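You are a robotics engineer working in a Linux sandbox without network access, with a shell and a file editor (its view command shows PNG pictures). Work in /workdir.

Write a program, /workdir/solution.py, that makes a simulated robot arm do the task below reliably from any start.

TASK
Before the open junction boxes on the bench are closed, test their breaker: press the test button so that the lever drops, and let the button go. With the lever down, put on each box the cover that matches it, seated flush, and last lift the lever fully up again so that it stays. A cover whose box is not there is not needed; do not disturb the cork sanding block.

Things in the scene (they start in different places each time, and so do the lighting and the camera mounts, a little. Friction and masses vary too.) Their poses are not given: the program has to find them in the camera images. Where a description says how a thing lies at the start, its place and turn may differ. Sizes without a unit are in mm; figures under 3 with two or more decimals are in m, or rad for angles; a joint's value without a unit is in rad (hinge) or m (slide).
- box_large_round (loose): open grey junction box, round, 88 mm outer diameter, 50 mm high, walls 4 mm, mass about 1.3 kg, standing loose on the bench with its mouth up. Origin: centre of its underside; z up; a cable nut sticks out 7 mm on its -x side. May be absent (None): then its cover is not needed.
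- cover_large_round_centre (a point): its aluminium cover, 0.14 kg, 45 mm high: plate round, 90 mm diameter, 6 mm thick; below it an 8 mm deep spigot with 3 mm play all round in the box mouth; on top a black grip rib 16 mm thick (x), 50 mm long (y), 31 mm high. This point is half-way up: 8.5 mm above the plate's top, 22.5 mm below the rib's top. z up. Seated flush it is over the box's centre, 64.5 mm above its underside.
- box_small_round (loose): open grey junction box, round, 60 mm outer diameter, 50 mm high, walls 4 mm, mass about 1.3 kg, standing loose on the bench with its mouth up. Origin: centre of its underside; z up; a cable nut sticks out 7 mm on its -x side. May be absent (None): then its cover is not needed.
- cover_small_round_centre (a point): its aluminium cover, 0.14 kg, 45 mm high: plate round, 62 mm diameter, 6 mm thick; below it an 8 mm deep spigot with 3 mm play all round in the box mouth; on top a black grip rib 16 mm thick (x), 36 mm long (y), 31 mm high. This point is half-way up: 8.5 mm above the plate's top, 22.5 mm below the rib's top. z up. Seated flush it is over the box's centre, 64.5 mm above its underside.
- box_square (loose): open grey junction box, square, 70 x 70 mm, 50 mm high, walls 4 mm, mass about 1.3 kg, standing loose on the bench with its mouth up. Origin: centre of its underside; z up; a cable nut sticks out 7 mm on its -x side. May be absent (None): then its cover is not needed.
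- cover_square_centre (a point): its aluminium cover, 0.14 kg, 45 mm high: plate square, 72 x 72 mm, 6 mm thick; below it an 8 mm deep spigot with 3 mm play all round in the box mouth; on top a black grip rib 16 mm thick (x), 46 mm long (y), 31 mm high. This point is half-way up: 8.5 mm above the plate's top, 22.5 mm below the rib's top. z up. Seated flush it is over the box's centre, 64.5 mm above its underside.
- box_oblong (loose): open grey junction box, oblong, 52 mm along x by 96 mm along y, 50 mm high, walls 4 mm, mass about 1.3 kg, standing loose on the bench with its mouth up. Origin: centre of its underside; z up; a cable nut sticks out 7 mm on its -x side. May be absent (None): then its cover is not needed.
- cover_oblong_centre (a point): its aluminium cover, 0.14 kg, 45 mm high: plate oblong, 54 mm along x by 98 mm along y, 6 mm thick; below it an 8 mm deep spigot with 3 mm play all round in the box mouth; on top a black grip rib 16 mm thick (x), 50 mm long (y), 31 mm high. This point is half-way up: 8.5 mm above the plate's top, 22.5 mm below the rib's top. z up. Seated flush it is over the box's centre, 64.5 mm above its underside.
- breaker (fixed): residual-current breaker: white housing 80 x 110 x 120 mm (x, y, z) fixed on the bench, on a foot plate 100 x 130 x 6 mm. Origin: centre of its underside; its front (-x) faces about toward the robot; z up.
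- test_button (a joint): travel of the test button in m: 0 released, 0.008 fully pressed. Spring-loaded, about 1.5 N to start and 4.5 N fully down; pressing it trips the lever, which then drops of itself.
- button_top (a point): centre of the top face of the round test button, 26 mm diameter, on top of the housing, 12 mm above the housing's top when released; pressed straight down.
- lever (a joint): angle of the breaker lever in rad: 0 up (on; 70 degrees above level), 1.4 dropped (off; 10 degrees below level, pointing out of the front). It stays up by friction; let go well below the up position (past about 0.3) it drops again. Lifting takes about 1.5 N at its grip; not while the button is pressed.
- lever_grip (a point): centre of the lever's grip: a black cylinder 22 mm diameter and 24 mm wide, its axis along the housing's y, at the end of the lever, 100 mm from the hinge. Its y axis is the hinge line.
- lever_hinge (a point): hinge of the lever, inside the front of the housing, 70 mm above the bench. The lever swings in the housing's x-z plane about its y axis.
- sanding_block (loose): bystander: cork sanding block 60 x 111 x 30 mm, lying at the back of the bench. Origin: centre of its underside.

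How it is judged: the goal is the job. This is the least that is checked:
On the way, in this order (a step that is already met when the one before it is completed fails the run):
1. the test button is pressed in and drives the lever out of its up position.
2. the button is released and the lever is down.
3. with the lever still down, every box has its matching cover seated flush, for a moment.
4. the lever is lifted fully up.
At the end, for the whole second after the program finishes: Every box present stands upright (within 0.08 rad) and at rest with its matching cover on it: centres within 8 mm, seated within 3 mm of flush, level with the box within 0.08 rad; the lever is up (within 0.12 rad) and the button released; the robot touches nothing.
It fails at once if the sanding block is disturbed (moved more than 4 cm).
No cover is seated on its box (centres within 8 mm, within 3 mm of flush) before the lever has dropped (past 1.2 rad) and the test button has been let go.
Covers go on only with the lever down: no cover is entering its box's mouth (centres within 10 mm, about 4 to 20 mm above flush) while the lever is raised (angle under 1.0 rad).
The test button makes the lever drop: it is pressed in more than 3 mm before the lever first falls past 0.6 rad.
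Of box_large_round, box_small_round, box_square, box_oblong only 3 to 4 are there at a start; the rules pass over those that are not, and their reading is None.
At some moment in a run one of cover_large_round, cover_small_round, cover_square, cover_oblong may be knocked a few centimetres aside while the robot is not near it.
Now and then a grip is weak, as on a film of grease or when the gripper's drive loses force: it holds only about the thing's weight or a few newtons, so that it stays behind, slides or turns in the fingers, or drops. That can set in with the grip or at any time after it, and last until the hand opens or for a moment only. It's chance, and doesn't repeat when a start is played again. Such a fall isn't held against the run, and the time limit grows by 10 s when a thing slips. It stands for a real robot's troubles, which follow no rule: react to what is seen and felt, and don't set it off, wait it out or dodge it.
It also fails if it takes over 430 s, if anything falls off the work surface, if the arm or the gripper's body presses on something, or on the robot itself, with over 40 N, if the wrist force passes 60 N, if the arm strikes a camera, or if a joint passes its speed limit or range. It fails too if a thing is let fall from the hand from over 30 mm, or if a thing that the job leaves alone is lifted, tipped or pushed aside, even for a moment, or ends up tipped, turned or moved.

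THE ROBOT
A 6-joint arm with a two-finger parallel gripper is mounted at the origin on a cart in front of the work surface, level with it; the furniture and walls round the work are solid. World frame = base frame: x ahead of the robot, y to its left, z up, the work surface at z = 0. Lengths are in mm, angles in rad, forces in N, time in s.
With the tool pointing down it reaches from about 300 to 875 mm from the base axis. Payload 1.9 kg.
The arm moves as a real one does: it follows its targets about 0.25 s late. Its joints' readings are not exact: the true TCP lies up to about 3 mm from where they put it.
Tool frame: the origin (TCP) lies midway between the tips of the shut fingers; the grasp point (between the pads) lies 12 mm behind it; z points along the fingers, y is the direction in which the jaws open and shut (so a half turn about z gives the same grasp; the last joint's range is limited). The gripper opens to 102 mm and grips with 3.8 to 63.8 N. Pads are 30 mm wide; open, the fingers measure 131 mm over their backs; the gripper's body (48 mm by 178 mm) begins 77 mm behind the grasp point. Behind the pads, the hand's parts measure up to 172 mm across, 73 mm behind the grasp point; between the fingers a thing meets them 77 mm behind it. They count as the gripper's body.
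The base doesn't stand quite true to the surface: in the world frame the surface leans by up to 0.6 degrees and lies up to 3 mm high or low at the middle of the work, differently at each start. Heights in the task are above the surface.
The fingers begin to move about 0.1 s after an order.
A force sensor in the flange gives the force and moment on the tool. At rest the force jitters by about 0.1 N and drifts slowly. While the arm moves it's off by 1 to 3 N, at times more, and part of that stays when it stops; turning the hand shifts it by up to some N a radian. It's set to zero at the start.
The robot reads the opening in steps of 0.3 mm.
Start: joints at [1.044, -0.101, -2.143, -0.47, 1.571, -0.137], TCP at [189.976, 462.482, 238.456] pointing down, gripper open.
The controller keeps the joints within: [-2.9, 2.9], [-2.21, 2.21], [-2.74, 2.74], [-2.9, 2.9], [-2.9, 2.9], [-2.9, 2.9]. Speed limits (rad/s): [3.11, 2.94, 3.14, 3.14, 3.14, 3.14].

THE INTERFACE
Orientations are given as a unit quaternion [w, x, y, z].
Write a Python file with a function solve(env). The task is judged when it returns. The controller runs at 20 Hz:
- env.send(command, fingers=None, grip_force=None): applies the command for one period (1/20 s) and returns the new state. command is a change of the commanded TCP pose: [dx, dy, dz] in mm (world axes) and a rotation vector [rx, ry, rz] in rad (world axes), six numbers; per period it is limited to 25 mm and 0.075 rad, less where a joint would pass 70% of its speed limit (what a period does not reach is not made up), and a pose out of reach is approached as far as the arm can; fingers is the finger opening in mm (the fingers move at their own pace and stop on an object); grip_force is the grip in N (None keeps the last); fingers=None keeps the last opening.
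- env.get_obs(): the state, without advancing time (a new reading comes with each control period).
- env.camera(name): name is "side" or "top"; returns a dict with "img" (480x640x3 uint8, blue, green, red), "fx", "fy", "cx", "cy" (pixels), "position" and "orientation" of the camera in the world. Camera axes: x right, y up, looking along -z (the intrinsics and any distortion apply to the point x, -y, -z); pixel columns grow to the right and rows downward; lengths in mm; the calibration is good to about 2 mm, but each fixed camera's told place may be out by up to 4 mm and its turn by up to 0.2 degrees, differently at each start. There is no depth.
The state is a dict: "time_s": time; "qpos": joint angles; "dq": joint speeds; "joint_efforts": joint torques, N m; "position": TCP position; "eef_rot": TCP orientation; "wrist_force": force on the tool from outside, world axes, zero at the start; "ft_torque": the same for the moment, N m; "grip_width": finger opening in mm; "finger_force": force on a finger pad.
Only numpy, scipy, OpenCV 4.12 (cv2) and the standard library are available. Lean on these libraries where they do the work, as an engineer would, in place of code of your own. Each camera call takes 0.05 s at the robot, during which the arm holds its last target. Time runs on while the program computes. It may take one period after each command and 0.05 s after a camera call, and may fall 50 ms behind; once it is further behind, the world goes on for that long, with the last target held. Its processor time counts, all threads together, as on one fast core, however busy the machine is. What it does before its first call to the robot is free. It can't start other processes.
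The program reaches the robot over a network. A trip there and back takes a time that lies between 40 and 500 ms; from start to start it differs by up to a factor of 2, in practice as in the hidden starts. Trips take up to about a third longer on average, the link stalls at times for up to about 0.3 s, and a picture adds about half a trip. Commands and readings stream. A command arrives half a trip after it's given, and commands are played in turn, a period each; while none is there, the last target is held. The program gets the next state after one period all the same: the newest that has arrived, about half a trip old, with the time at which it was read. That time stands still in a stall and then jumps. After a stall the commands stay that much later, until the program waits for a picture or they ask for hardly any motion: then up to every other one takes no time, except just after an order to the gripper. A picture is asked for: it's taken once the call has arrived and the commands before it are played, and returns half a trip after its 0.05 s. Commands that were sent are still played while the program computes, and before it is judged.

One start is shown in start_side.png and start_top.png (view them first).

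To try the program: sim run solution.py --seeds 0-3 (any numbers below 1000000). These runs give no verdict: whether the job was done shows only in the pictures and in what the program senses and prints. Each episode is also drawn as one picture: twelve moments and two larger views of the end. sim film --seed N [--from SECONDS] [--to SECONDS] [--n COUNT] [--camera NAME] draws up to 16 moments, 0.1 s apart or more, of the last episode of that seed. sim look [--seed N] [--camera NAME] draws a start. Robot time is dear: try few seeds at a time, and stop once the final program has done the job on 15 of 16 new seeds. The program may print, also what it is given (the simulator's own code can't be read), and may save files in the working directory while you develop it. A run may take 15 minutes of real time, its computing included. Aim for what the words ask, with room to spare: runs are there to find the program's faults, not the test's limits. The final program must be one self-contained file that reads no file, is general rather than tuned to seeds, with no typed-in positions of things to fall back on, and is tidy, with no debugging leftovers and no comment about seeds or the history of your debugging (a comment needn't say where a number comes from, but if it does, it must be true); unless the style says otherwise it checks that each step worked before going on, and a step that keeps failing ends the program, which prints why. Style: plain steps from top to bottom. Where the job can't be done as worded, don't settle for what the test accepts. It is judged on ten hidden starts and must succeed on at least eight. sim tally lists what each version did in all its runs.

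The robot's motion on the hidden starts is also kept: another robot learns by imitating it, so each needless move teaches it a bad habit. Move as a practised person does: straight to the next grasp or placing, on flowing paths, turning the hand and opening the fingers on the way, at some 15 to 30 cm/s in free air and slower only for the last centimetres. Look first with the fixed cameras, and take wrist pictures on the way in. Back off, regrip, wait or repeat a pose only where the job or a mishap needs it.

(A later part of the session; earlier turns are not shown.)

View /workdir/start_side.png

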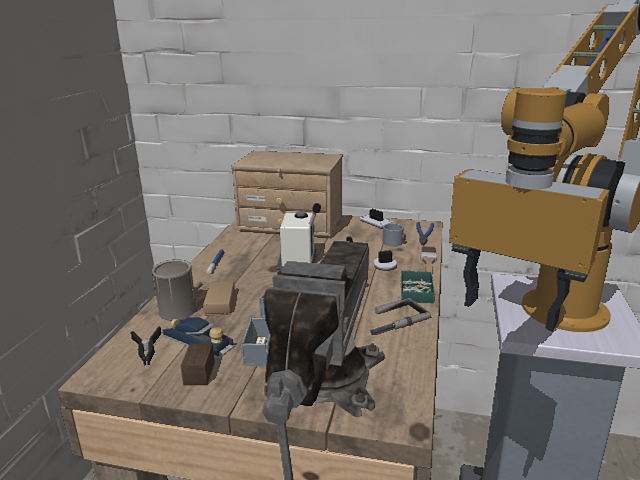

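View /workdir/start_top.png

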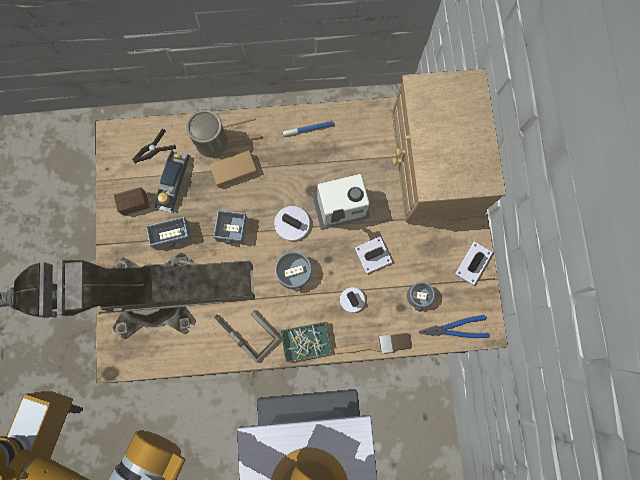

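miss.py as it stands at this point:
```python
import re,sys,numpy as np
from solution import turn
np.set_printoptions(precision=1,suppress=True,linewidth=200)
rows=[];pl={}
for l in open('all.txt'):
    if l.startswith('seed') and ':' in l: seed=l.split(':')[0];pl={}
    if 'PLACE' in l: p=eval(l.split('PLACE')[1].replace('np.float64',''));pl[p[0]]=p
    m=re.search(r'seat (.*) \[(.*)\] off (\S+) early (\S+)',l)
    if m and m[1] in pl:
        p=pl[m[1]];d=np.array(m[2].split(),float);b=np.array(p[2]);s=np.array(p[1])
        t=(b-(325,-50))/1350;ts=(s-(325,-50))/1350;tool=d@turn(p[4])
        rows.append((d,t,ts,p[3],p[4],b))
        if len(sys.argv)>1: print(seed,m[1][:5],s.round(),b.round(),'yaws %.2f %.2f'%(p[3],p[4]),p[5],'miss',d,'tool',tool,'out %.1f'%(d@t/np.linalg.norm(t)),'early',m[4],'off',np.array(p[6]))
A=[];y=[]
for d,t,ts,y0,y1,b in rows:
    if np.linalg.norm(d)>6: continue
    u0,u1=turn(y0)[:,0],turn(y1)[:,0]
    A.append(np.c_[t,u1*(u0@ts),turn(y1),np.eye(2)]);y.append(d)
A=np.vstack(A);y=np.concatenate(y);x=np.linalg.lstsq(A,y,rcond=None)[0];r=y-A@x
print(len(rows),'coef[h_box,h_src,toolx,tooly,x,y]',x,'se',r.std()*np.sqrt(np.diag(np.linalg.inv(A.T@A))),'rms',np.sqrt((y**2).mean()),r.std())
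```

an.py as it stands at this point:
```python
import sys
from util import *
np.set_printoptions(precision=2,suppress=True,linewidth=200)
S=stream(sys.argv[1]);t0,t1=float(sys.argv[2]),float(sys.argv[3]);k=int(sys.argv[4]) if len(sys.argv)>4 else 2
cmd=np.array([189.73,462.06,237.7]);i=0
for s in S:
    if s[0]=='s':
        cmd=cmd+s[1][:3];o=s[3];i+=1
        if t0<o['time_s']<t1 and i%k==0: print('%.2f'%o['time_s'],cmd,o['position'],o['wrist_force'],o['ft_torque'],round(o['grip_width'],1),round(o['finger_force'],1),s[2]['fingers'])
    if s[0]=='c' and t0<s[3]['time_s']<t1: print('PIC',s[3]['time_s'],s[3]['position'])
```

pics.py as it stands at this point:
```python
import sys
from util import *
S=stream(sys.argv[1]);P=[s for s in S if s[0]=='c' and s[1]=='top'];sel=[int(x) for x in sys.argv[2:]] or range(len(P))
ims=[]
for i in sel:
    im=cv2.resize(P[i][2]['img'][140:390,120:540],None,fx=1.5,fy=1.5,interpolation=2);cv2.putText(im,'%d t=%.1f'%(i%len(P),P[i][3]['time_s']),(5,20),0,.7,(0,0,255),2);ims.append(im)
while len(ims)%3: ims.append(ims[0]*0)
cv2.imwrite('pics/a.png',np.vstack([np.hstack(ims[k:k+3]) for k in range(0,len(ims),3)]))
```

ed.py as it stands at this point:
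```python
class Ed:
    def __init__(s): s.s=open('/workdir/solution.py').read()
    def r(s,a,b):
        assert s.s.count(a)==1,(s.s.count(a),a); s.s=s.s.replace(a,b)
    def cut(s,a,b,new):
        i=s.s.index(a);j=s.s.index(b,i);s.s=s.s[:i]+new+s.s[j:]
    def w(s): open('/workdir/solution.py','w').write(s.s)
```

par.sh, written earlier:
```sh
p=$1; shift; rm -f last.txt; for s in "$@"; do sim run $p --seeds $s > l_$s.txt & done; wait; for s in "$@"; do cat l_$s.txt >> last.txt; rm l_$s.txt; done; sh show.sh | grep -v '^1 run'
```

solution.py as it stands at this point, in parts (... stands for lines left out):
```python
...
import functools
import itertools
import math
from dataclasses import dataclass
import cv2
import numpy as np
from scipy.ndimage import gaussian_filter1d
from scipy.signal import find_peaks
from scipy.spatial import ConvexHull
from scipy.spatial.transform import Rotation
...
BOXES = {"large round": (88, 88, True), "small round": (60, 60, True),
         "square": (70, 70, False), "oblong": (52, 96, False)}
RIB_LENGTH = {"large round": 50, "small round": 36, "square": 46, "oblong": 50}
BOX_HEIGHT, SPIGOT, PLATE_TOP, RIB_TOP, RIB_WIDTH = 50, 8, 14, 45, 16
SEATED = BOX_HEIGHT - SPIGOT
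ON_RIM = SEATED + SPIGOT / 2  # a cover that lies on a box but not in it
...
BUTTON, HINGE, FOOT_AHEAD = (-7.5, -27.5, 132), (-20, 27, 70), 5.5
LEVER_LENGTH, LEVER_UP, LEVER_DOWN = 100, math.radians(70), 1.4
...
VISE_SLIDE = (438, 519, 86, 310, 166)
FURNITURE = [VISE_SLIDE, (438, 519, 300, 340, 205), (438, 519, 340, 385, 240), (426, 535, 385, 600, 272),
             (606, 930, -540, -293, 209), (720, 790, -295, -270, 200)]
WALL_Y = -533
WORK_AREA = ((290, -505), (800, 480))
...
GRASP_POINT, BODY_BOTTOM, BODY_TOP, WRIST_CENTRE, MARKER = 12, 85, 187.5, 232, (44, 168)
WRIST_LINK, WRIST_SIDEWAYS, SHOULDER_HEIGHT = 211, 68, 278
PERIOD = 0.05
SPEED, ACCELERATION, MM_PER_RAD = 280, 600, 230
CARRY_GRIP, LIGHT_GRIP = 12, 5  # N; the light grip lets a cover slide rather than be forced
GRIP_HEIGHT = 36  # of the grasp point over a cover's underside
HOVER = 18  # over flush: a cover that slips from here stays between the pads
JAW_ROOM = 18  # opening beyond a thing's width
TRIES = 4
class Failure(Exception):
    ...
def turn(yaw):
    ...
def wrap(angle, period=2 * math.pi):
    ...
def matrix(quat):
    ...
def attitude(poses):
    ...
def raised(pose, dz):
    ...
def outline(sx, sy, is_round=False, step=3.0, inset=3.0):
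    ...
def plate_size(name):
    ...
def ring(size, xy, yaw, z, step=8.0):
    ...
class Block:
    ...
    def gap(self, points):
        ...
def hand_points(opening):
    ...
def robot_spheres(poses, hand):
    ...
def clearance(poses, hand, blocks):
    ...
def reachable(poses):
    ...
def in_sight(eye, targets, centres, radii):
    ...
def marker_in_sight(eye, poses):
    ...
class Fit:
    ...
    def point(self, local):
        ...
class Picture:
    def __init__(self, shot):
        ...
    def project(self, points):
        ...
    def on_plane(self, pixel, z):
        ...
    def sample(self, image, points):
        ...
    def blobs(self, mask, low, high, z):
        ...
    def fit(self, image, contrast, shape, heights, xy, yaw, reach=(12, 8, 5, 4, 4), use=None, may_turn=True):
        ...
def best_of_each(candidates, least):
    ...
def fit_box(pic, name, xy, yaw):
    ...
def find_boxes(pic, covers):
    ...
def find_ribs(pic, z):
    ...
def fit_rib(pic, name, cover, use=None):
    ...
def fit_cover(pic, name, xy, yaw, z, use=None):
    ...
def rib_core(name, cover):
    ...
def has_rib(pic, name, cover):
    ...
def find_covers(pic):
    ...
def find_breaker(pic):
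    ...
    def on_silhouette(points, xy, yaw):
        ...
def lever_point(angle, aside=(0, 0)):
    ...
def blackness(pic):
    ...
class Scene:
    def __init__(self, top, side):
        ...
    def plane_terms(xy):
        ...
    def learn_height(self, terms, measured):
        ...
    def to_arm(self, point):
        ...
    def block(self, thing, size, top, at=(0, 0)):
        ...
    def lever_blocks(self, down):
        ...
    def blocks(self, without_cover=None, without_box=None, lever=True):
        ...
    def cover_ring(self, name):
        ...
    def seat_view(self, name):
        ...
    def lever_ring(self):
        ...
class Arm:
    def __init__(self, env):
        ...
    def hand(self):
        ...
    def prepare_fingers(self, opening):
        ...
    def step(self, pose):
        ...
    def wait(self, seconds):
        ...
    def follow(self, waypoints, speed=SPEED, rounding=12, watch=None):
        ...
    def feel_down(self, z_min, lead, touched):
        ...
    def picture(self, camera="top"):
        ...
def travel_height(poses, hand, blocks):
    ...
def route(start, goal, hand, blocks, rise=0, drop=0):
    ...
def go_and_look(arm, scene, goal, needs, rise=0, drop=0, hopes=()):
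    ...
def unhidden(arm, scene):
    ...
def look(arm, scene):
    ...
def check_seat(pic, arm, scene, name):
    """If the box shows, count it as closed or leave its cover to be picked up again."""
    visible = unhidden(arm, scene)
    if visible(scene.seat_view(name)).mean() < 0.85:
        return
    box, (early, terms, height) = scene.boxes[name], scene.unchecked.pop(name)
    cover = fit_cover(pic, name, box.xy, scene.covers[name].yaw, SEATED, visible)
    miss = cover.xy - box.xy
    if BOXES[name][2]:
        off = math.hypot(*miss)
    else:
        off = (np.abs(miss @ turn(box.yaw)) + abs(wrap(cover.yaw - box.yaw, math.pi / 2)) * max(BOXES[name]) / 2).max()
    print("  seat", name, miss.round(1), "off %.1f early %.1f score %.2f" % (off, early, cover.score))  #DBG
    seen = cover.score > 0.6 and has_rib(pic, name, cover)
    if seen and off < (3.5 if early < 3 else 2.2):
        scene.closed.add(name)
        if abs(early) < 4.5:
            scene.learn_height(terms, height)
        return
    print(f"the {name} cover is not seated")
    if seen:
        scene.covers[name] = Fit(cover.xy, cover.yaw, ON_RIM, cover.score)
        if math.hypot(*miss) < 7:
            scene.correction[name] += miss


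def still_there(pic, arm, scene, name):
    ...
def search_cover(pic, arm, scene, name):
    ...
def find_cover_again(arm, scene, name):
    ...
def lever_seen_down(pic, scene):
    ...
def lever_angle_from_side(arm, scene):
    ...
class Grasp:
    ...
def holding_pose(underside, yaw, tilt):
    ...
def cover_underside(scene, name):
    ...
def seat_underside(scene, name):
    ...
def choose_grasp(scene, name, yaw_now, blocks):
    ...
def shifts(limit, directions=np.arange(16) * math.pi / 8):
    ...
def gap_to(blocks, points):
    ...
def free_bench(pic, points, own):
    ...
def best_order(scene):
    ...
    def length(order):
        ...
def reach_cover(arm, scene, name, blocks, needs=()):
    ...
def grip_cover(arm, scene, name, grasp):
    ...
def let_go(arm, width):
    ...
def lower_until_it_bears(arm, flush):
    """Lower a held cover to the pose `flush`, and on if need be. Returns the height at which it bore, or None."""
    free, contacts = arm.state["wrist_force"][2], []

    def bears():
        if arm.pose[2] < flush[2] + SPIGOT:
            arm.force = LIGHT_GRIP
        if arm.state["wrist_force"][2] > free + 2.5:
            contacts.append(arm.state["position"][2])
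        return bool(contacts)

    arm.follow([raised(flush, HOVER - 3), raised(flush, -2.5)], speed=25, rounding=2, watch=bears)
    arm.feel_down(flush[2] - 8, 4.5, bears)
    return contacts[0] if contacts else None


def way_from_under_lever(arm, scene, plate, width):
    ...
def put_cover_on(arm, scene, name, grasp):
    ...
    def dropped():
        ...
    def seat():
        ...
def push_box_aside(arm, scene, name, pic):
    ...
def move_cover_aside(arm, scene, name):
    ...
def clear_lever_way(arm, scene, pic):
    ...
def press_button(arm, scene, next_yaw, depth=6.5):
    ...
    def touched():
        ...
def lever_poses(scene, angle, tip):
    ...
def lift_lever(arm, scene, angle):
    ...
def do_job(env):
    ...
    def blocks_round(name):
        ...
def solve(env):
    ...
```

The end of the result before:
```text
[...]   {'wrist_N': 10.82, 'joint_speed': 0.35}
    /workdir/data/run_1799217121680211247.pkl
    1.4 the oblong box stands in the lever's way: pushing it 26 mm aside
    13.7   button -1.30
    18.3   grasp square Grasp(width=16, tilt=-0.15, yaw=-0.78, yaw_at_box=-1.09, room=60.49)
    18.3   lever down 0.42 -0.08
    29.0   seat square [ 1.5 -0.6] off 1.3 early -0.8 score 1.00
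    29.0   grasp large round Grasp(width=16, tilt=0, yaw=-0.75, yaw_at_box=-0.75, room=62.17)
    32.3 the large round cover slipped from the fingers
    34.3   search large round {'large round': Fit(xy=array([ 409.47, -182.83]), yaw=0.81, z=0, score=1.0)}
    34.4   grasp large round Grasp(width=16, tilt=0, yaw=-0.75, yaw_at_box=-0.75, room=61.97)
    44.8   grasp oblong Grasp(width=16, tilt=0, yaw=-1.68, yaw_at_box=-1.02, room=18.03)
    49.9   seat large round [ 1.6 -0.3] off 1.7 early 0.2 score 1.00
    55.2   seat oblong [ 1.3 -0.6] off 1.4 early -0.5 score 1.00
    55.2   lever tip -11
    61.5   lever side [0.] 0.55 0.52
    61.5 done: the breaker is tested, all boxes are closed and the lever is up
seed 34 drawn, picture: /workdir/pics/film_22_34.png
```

```bash
cd /workdir; python3 miss.py v | tail -32; grep -A40 run_1799217121416120067 all.txt | grep -e marker -e PLACE | head -6 | cut -c1-330; grep -A40 run_1799217121642145772 all.txt | grep -e marker -e PLACE | sed -n 7,12p | cut -c1-330; python3 an.py data/run_1799217121416120067.pkl 20.5 27 3 | cut -c1-140; python3 pics.py data/run_1799217121416120067.pkl 0 3 4 5 8 9; mv pics/a.png pics/b.png;  python3 pics.py data/run_1799217121642145772.pkl 0 1 2 6 7 8
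```

View /workdir/pics/a.png

View /workdir/pics/b.png

```text
seed 16 squar [ 426. -143.] [659. 154.] yaws 1.62 1.76 16 miss [0.4 0.4] tool [ 0.3 -0.5] out 0.5 early 5.6 off [-0.6 -2.7]
seed 16 oblon [638. 281.] [ 413. -300.] yaws 1.09 1.19 16 miss [ 1.2 -0.1] tool [ 0.4 -1.2] out 0.5 early 1.2 off [-0.8 -3.4]
seed 16 large [ 469. -431.] [ 555. -244.] yaws 0.70 -0.09 16 miss [1.8 0.3] tool [1.8 0.5] out 1.2 early -1.1 off [-1.3 -4. ]
seed 16 small [497.  -7.] [646.  52.] yaws -0.76 -0.76 36 miss [ 1.1 -0.4] tool [1.1 0.5] out 0.9 early 0.2 off [-0.9 -2.5]
seed 139 small [692.  45.] [655. 262.] yaws -2.06 -2.06 36 miss [0.7 1. ] tool [-1.2  0.2] out 1.2 early 1.1 off [ 1.6 -2.6]
seed 139 large [626. 159.] [452. -54.] yaws -1.56 -1.56 16 miss [0.4 0.6] tool [-0.6  0.4] out 0.4 early -0.6 off [ 2.  -2.3]
seed 139 squar [ 414. -166.] [ 535. -211.] yaws -2.70 -1.92 16 miss [0.5 0.6] tool [-0.7  0.3] out 0.0 early -0.3 off [ 2.  -2.4]
seed 139 oblon [ 443. -303.] [ 488. -399.] yaws -2.09 -1.96 16 miss [ 0.7 -0.8] tool [0.5 0.9] out 1.0 early 4.6 off [ 2.  -2.9]
seed 41 squar [ 507. -194.] [657. 107.] yaws -0.33 0.21 16 miss [0.1 0.6] tool [0.2 0.6] out 0.3 early -1.0 off [-1.7  0.3]
seed 41 small [706.  20.] [ 410. -129.] yaws 0.65 0.65 16 miss [0.8 0.6] tool [ 1. -0.] out 0.2 early -0.9 off [-1.8  0. ]
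seed 41 large [ 409. -234.] [631. 313.] yaws 0.86 0.86 16 miss [-0.7  0.1] tool [-0.4  0.6] out -0.4 early -1.5 off [-1.7  0.8]
seed 41 oblon [464. -24.] [ 488. -364.] yaws 0.72 -0.83 16 miss [0.3 0.6] tool [-0.2  0.6] out -0.4 early 1.4 off [-2.  -0.3]
seed 51 squar [500. -57.] [627.  -9.] yaws 0.66 0.32 16 miss [0.4 0.4] tool [0.5 0.3] out 0.5 early 0.7 off [-1.5  1.2]
seed 51 oblon [626. 336.] [ 439. -173.] yaws -0.23 0.67 50 miss [1.4 0.6] tool [ 1.5 -0.4] out 0.5 early 1.1 off [-1.3  1.3]
seed 51 large [ 446. -418.] [ 394. -283.] yaws -1.30 -1.30 16 miss [1.4 0.1] tool [0.3 1.4] out 0.3 early -1.2 off [-1.9  1.1]
seed 16 squar [ 426. -143.] [659. 154.] yaws 1.62 1.76 16 miss [-0.3  0.4] tool [0.4 0.2] out -0.0 early -0.6 off [-0.6 -2.6]
seed 16 oblon [638. 281.] [ 413. -300.] yaws 1.09 1.19 16 miss [1.1 0. ] tool [ 0.4 -1. ] out 0.4 early 0.8 off [-0.8 -3.5]
seed 16 large [ 469. -431.] [ 555. -244.] yaws 0.70 -0.09 16 miss [1.5 0.3] tool [1.5 0.4] out 1.0 early -0.6 off [-1.2 -3.9]
seed 16 small [497.  -7.] [646.  52.] yaws -0.76 -0.76 36 miss [ 1.1 -0.5] tool [1.1 0.4] out 0.9 early 0.2 off [-0.9 -2.5]
seed 119 large [ 427. -320.] [635. 339.] yaws -0.63 -0.63 16 miss [1.5 0.6] tool [0.9 1.4] out 1.4 early 3.5 off [3.4 4.3]
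seed 119 small [461. -73.] [ 535. -217.] yaws -0.33 -0.33 16 miss [1.5 0.6] tool [1.2 1.1] out 0.8 early 0.5 off [1.5 2.7]
seed 119 squar [ 417. -161.] [701.  15.] yaws 0.89 1.43 16 miss [ 2.  -3.5] tool [-3.2 -2.5] out 1.4 early 0.7 off [3.  2.7]
seed 32 small [699.  21.] [631. 254.] yaws 1.31 1.31 16 miss [0.1 0.2] tool [ 0.2 -0. ] out 0.2 early -0.0 off [2.5 7.4]
seed 32 oblon [497.  17.] [620. 141.] yaws 1.99 1.41 16 miss [-3.2  1.3] tool [0.8 3.4] out -2.0 early 3.7 off [2.5 7.1]
seed 32 squar [ 407. -140.] [ 433. -266.] yaws 0.69 0.29 16 miss [0.8 1.2] tool [1.1 0.9] out -0.7 early 0.2 off [1.1 5.5]
seed 32 oblon [617. 142.] [620. 141.] yaws -0.16 -0.16 50 miss [0.2 0.2] tool [0.2 0.2] out 0.3 early 3.9 off [1.9 7.2]
seed 34 squar [652. 160.] [453.  23.] yaws -0.79 -1.09 16 miss [ 1.5 -0.6] tool [1.2 1.1] out 1.0 early -0.8 off [-2.  -4.4]
seed 34 large [ 409. -183.] [ 437. -336.] yaws -0.76 -0.76 16 miss [ 1.6 -0.3] tool [1.4 0.9] out 0.9 early 0.2 off [-2.8 -5.1]
seed 34 oblon [ 494. -459.] [ 541. -239.] yaws -1.68 -1.02 16 miss [ 1.3 -0.6] tool [1.2 0.8] out 1.4 early -0.5 off [-2.5 -5.1]
29 coef[h_box,h_src,toolx,tooly,x,y] [-0.   1.3  0.   0.4  0.6 -0.1] se [0.9 1.2 0.2 0.2 0.2 0.2] rms 1.0613101857349847 0.8777381001283185
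    9.8   marker [2.3 6.3] 1.0 44 [658.62 -48.72  70.     1.31   0.  ]
    14.7   marker [2.5 7.4] 1.0 90 [628.01 247.65  86.53   1.31   0.  ]
    16.4   PLACE ['small round', [699.419957832737, 20.68832172353583], [630.8742069506809, 254.44119097372575], 1.31084681272029, 1.31084681272029, 16, [2.4846018455867807, 7.374765470476461], [2.8803115481519814, 0.0010867820807839651, -0.0014120929723418821]]
    19.9   marker [2.1 7.1] 1.0 93 [502.29  23.69 106.56   1.95   0.  ]
    25.0   marker [2.5 7.1] 1.0 59 [617.32 133.24  86.67   1.41   0.  ]
    26.6   PLACE ['oblong', [497.02235799397994, 16.79384617638942], [619.9738223778472, 140.6495000358712], 1.9896651886300756, 1.406726578254835, 16, [2.462288303786977, 7.0670683556841425], [2.87740434546746, 0.001092810974338246, -0.001434967981756098]]
    36.4   PLACE ['small round', [460.6755586151422, -73.06945615476475], [534.7884100197473, -216.82724727162758], -0.3338633526775592, -0.33386335267755896, 16, [1.4967533028271873, 2.701771868039316], [0.5671247773534059, 0.0017046375301590147, 0.0042296076384601726]]
    39.5   marker [2.  2.9] 1.0 58 [ 415.99 -204.02   70.      0.89    0.  ]
    44.8   marker [3.  2.7] 1.0 41 [698.41  12.4   85.05   1.43   0.  ]
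    46.6   PLACE ['square', [417.47488527469494, -161.3089733798901], [700.6952280326366, 15.34707633306761], 0.8880166649286654, 1.4250123819796126, 16, [2.963293222625566, 2.6682155056546577], [0.43317412710081843, 0.002573691938644244, 0.0038779329404385215]]
    50.1   marker [1.8 2.7] 1.0 133 [ 558.56 -163.23   95.14    0.03    0.  ]
    9.8   marker [2.3 6.3] 1.0 44 [658.62 -48.72  70.     1.31   0.  ]
20.52 [494.61   9.62  34.39] [502.04  22.05 102.89] [0.48 0.17 0.86] [ 0.02  0.   -0.01] 34.1 0.0 34
20.52 [494.61   9.62  27.22] [502.04  22.05 102.89] [0.48 0.17 0.86] [ 0.02  0.   -0.01] 34.1 0.0 34
20.86 [494.61   9.62  26.71] [494.84  11.72  63.44] [ 1.22 -0.59 -1.11] [-0.01  0.03 -0.02] 34.1 0.0 34
21.00 [494.61   9.62  26.71] [495.35  10.5   56.41] [1.01 0.35 0.88] [ 0.    0.01 -0.03] 34.1 0.0 34
21.17 [494.61   9.62  26.71] [495.92  10.16  43.07] [ 1.22  0.46 -0.  ] [ 0.   -0.   -0.03] 34.1 0.0 0
21.32 [494.61   9.62  26.71] [494.38  10.18  31.84] [ 1.01 -0.07 -0.53] [ 0.    0.02 -0.03] 34.1 0.0 0
21.47 [494.61   9.62  26.71] [494.67  10.11  29.03] [ 1.58  0.03 -0.03] [-0.    0.   -0.03] 31.8 0.0 0
21.57 [494.61   9.62  27.18] [495.06  10.1   28.78] [0.44 0.59 3.85] [ 0.09  0.24 -0.02] 15.9 12.0 0
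21.76 [494.61   9.62  34.21] [495.53  10.05  28.77] [-0.87  0.09  7.54] [ 0.13  0.54 -0.02] 15.9 12.0 0
21.91 [494.61   9.62  54.41] [495.62  10.03  28.77] [-1.07  0.04  7.69] [ 0.13  0.56 -0.02] 15.9 12.0 0
22.06 [494.74   9.75  87.96] [495.23  10.07  28.81] [ 1.06 -0.07 -0.75] [ 0.03 -0.03 -0.03] 15.9 12.0 0
22.20 [496.48  11.51 129.24] [494.15  10.2   33.2 ] [ 1.39 -0.39 -2.44] [-0.    0.02 -0.03] 15.9 12.0 0
22.34 [498.69  13.74 169.97] [494.19  10.19  48.54] [ 1.31  0.46 -1.96] [-0.01 -0.02 -0.03] 15.9 12.0 0
22.46 [502.73  17.8  200.72] [494.    10.22  68.71] [ 1.58  0.4  -1.62] [ 0.01  0.04 -0.03] 15.9 12.0 0
22.65 [512.95  28.1  214.64] [497.43  10.41 115.92] [ 1.17  0.12 -1.62] [-0.01  0.01 -0.02] 15.9 12.0 0
22.82 [531.21  46.49 218.61] [500.8   12.6  159.94] [ 1.05  0.1  -0.33] [ 0.   -0.   -0.02] 15.9 12.0 0
22.97 [551.22  66.65 219.63] [505.05  16.78 191.99] [ 0.14 -0.74 -0.58] [-0.03  0.04 -0.02] 15.9 12.0 0
23.09 [565.97  81.51 206.82] [511.88  24.1  208.15] [-0.18 -0.55 -1.3 ] [-0.04  0.06 -0.01] 15.9 12.0 0
23.23 [581.13  96.79 179.54] [524.2   37.01 217.05] [-0.1  -1.26 -0.88] [-0.02  0.05 -0.03] 15.9 12.0 0
23.41 [597.15 112.92 149.04] [545.55  59.06 219.8 ] [ 1.69 -0.61  0.03] [ 0.02 -0.04 -0.01] 15.9 12.0 0
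23.57 [610.95 126.82 121.19] [562.17  76.15 209.32] [ 0.16 -0.44 -1.19] [ 0.01  0.   -0.01] 15.9 12.0 0
23.70 [616.75 132.66  99.2 ] [576.12  89.95 189.97] [ 0.05 -0.61 -0.56] [ 0.01  0.   -0.01] 15.9 12.0 0
23.87 [617.28 133.2   88.25] [592.49 106.95 159.06] [ 0.25  0.07 -1.25] [ 0.03 -0.   -0.  ] 15.9 12.0 0
24.01 [617.32 133.24  86.67] [604.47 119.13 135.21] [ 0.11  0.11 -0.94] [ 0.03 -0.04 -0.  ] 15.9 12.0 0
24.15 [617.32 133.24  86.67] [611.92 127.32 112.84] [ 0.94 -0.74 -1.41] [ 0.04 -0.04 -0.01] 15.9 12.0 0
24.31 [617.32 133.24  86.67] [615.06 130.99  96.08] [-0.15  0.13 -2.05] [ 0.   -0.01 -0.01] 15.9 12.0 0
24.45 [617.32 133.24  86.67] [616.89 132.42  91.08] [ 0.33 -0.26 -1.53] [ 0.02 -0.02 -0.01] 15.9 12.0 0
24.62 [617.32 133.24  86.67] [617.76 133.24  89.5 ] [-0.08 -0.5  -1.01] [ 0.02 -0.01 -0.  ] 15.9 12.0 0
PIC 25.0333 [617.62 133.66  87.68]
25.16 [617.24 133.24  86.01] [617.59 133.67  87.55] [-0.07 -0.07 -1.24] [ 0.   -0.01 -0.  ] 15.9 12.0 0
25.33 [617.02 133.24  83.81] [617.58 133.68  87.47] [-0.17 -0.04 -1.22] [ 0.   -0.01  0.01] 15.9 12.0 0
25.48 [616.93 133.24  80.21] [617.6  133.68  87.43] [-0.03 -0.22 -1.33] [ 0.01 -0.   -0.  ] 15.9 12.0 0
25.63 [616.92 133.24  76.46] [617.81 133.72  87.03] [-0.25 -0.08 -1.3 ] [ 0.    0.   -0.01] 15.9 12.0 0
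25.78 [616.92 133.24  72.72] [618.12 133.76  85.56] [-0.23 -0.17 -0.85] [0.   0.   0.01] 15.9 12.0 0
25.93 [616.92 133.24  69.78] [617.54 133.72  82.02] [ 0.26 -0.   -1.11] [ 0. -0. -0.] 15.9 5.0 0
26.08 [616.92 133.24  68.34] [617.27 133.69  78.21] [ 0.1  -0.76 -0.96] [ 0.02 -0.   -0.02] 15.9 5.0 0
26.21 [616.92 133.24  68.22] [617.21 133.68  75.16] [ 0.44  0.09 -0.57] [ 0.01 -0.02 -0.01] 15.9 5.0 0
26.38 [616.92 133.24  68.22] [618.64 133.84  73.7 ] [-2.27 -0.08 10.04] [ 0.05  0.51 -0.01] 15.9 5.0 34
26.48 [616.92 133.24  68.22] [618.81 133.86  72.58] [-2.44  0.12 10.26] [ 0.08  0.52 -0.  ] 15.9 5.0 34
26.68 [616.92 133.24  68.29] [618.51 133.82  70.94] [0.43 0.01 0.43] [ 0.02 -0.   -0.  ] 20.9 0.0 34
26.83 [616.92 133.23  72.08] [617.54 133.71  69.26] [0.43 0.11 0.31] [ 0.01  0.01 -0.02] 33.4 0.0 34
26.95 [616.84 133.12  87.44] [617.39 133.7   69.1 ] [0.43 0.03 0.34] [ 0.01  0.   -0.01] 34.1 0.0 34
```

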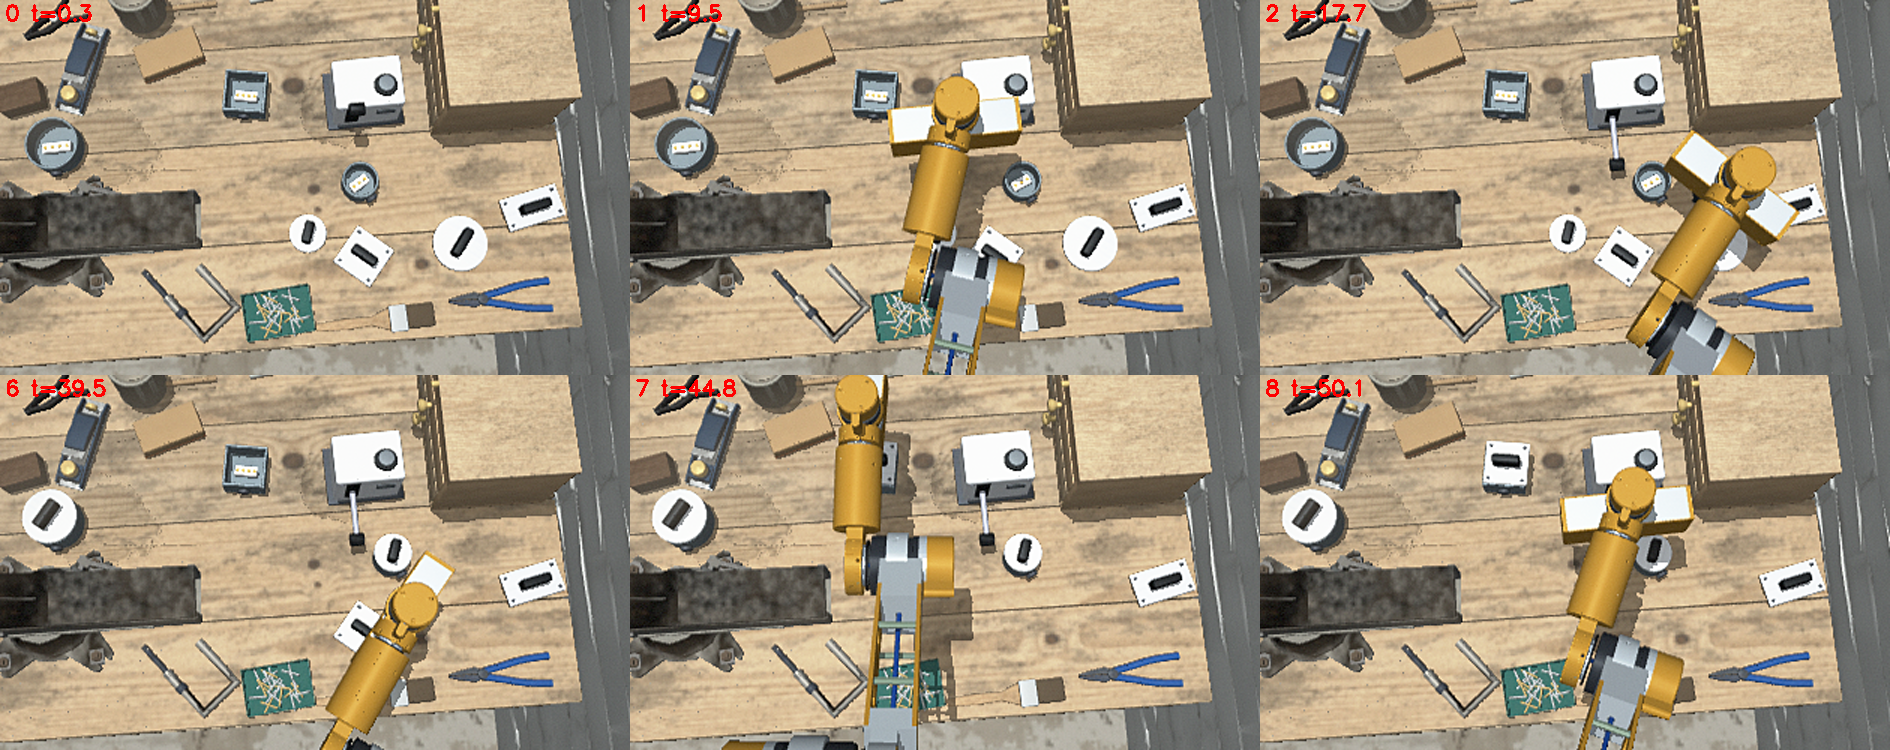

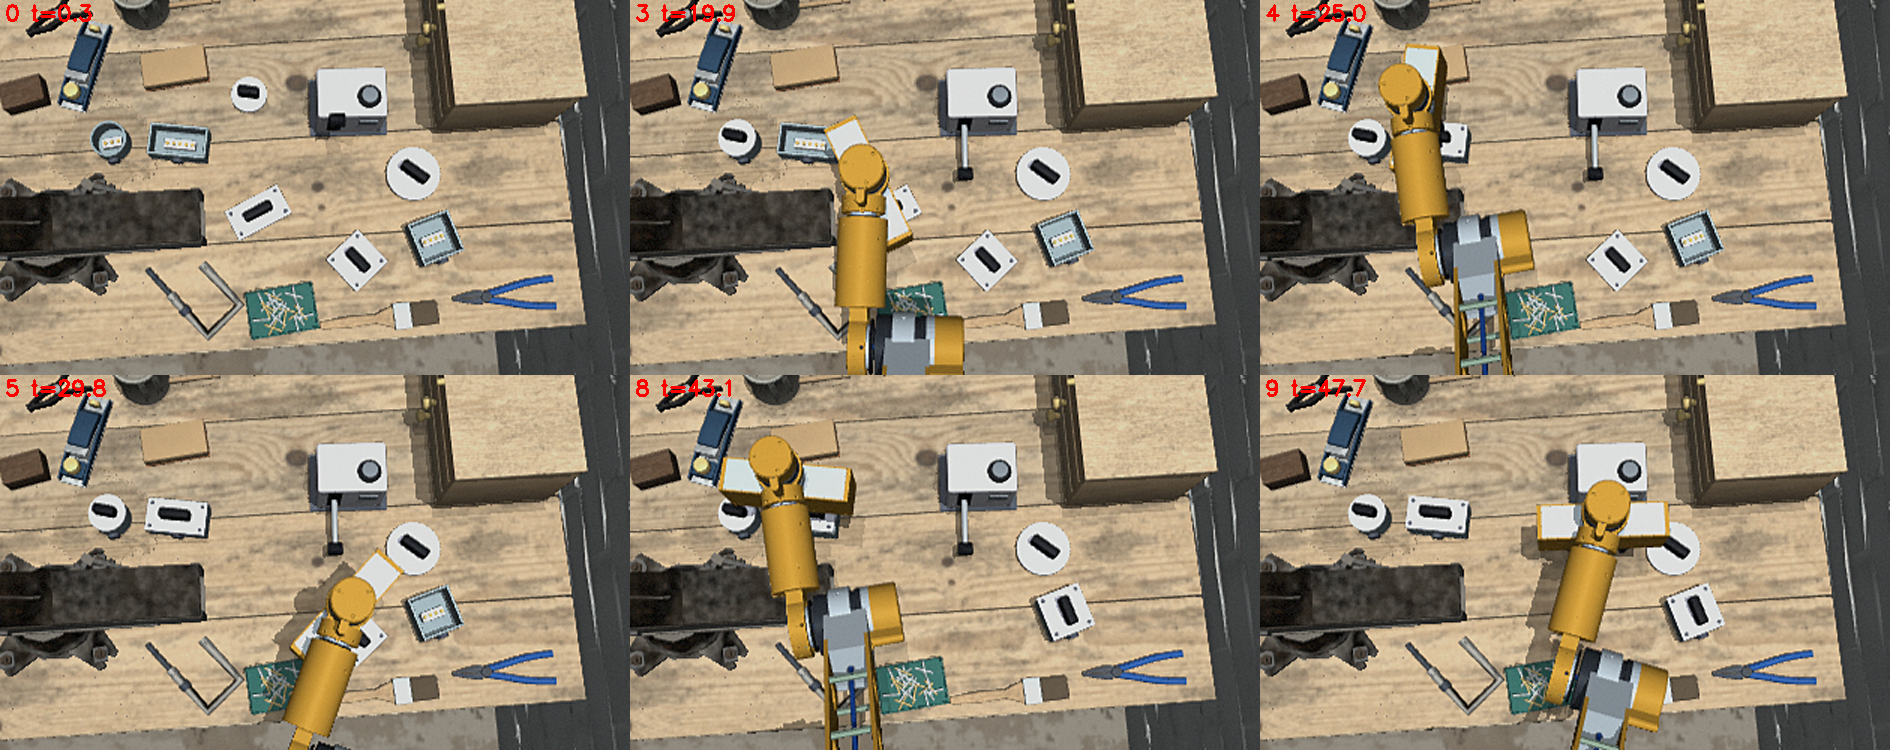

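```bash
cd /workdir; python3 - <<'E'
from ed import *
e=Ed()
e.r('''    arm.feel_down(flush[2] - 8, 4.5, bears)
''','''    arm.feel_down(flush[2] - 8, 4.5, bears)
    arm.follow([raised(arm.pose, arm.state["position"][2] - 1 - arm.pose[2])], speed=40)  # take the pressure off
''')
e.r("(3.5 if early < 3 else 2.2)","(3.7 if early < 3 else 2.4)")
e.w()
E
cat > devm.py <<'E'
import sys
sys.path.insert(0,'/workdir')
import numpy as np, solution, dev
S=solution
def solve(env):
    st=dict(carry=0,n=0,lev=0,k=0,seat=0)
    step=S.Arm.step;put=S.put_cover_on;lift=S.lift_lever;low=S.lower_until_it_bears
    def put2(*a): st['carry']+=1;st['n']=0;st['k']=0;return put(*a)
    def lift2(*a): st['lev']+=1;st['k']=0;return lift(*a)
    def low2(arm,flush):
        st['seat']+=1
        if st['seat']==2: flush=flush+(3.5,3.5,0,0,0);S.print('INJECT miss')
        return low(arm,flush)
    def step2(self,pose):
        o=self.opening
        if len(self.load): st['n']+=1
        hit=(st['carry']==1 and st['n']>=26) or (st['lev']==1 and self.opening==0 and pose[2]>90)
        if hit and st['k']<5:
            if st['k']==0: S.print('INJECT drop',pose[:3].round())
            st['k']+=1;self.opening=self.state['grip_width']+3 if st['k']==1 else st['w'];st['w']=self.opening
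            step(self,pose);self.opening=o
        else: step(self,pose)
    S.Arm.step=step2;S.put_cover_on=put2;S.lift_lever=lift2;S.lower_until_it_bears=low2
    dev.solve(env)
E
sh par.sh devm.py 8 9 10
```

```text
seed 8: ran (23.32 s, 0.7 s of it while the program computed)
  {'wrist_N': 6.14, 'joint_speed': 0.28}
    /workdir/data/run_1799217253383400316.pkl
    6.5   button 1.10
    10.5   grasp square Grasp(width=16, tilt=0, yaw=1.37, yaw_at_box=1.32, room=43.55)
    10.5   lever down 0.21 -0.23
    13.1 INJECT drop [501. -26. 114.]
    14.9 the square cover slipped from the fingers
    15.0   search square {}
    17.4   there oblong [0. 0.] 0.0
    17.4   moved oblong
    17.5   search oblong {'oblong': Fit(xy=array([635.45, 222.72]), yaw=-0.80, z=0, score=1.0)}
    17.5   there square [ 2.6 -0.5] 0.76
    17.5   moved square
    17.6   search square {}
    17.6   search square {}
    21.8   there square [ 2.7 -0.5] 0.76
    21.8   moved square
    21.8   search square {}
    21.9   search square {}
    21.9 stopped: the square cover is nowhere to be seen lying upright
seed 8 drawn, picture: /workdir/pics/film_27_8.png
seed 9: ran (86.68 s, 0.74 s of it while the program computed)
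  {'wrist_N': 17.67, 'joint_speed': 0.35}
    /workdir/data/run_1799217253197168768.pkl
    6.9   button 0.61
    11.7   grasp square Grasp(width=16, tilt=0, yaw=-1.27, yaw_at_box=-0.50, room=23.95)
    11.7   lever down 0.24 -0.23
    14.4 INJECT drop [ 446. -349.  112.]
    15.3 the square cover slipped from the fingers
    17.7   there square [-4.2 -1.4] 0.15
    17.7   moved square
    17.8   search square {'square': Fit(xy=array([ 460.23, -360.72]), yaw=0.76, z=0, score=0.88)}
    17.9   search square {'square': Fit(xy=array([ 460.23, -360.72]), yaw=0.76, z=0, score=0.88)}
    20.2   grasp square Grasp(width=16, tilt=0, yaw=-0.80, yaw_at_box=-0.50, room=20.80)
    30.0   grasp oblong Grasp(width=16, tilt=-0.15, yaw=-1.34, yaw_at_box=-0.94, room=12.60)
    35.3   seat square [1.  0.7] off 1.1 early -0.3 score 1.00
    35.3 INJECT miss
    41.1   grasp large round Grasp(width=16, tilt=0, yaw=-1.06, yaw_at_box=-1.06, room=25.04)
    50.5   seat oblong [0.4 3.4] off 4.5 early -1.2 score 0.75
    50.5 the oblong cover is not seated
    50.5   seat large round [ 0.3 -0.3] off 0.5 early 0.3 score 1.00
    50.5   grasp small round Grasp(width=16, tilt=0, yaw=-0.23, yaw_at_box=-0.23, room=21.35)
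    61.1   there oblong [1.3 1.1] 0.88
    61.1   grasp oblong Grasp(width=16, tilt=-0.3, yaw=-0.90, yaw_at_box=-0.94, room=16.09)
    65.3   seat small round [0.4 0.9] off 1.0 early 1.4 score 1.00
    70.5   seat oblong [-2.5  0.4] off 1.9 early 0.6 score 1.00
    70.5   lever tip -11
    72.8 INJECT drop [552. -91.  91.]
    76.6   lever side [] 0.14 0.55
    76.6 the lever did not stay up
    78.6   lever down 0.14 -0.23
    78.6   lever tip -11
    85.2   lever side [-0.02] 0.56 0.55
    85.2 done: the breaker is tested, all boxes are closed and the lever is up
seed 9 drawn, picture: /workdir/pics/film_26_9.png
seed 10: ran (82.3 s, 0.48 s of it while the program computed)
  {'wrist_N': 13.28, 'joint_speed': 0.39}
    /workdir/data/run_1799217253157981433.pkl
    6.8   button 2.34
    11.4   grasp small round Grasp(width=16, tilt=0, yaw=2.71, yaw_at_box=2.32, room=39.32)
    11.4   lever down 0.36 -0.1
    14.6 INJECT drop [553.  53. 113.]
    16.5 the small round cover slipped from the fingers
    16.6   search small round {}
    19.3   there small round [3.9 0.5] 0.75
    19.3   moved small round
    19.4   search small round {'small round': Fit(xy=array([610.49,  68.11]), yaw=1.03, z=0, score=1.0)}
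    19.4   search small round {'small round': Fit(xy=array([610.49,  68.11]), yaw=1.03, z=0, score=1.0)}
    19.4   grasp small round Grasp(width=16, tilt=0, yaw=2.60, yaw_at_box=2.21, room=31.38)
    30.1   seat small round [0.1 0.4] off 0.4 early 2.6 score 1.00
    30.1   grasp square Grasp(width=16, tilt=0, yaw=1.66, yaw_at_box=1.37, room=43.27)
    35.1 INJECT miss
    40.8   grasp large round Grasp(width=16, tilt=0, yaw=-0.67, yaw_at_box=-0.67, room=53.18)
    46.1   seat square [3.1 4.6] off 5.8 early 6.2 score 0.65
    46.1 the square cover is not seated
    50.5   there square [-0.3  1.3] 0.73
    50.5   grasp square Grasp(width=16, tilt=0, yaw=-1.78, yaw_at_box=-1.76, room=19.97)
    55.2   seat large round [1.1 1.3] off 1.7 early 0.2 score 1.00
    61.3   seat square [-2.6  1.1] off 2.9 early 4.3 score 1.00
    61.3 the square cover is not seated
    64.5   grasp square Grasp(width=16, tilt=0, yaw=1.36, yaw_at_box=1.37, room=20.00)
    74.8   seat square [-0.2  0.3] off 0.4 early 3.9 score 1.00
    74.8   lever tip -11
    76.8 INJECT drop [ 563. -102.   93.]
    80.8   lever side [0.] 0.49 0.44
    80.8 done: the breaker is tested, all boxes are closed and the lever is up
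seed 10 drawn, picture: /workdir/pics/film_28_10.png
```

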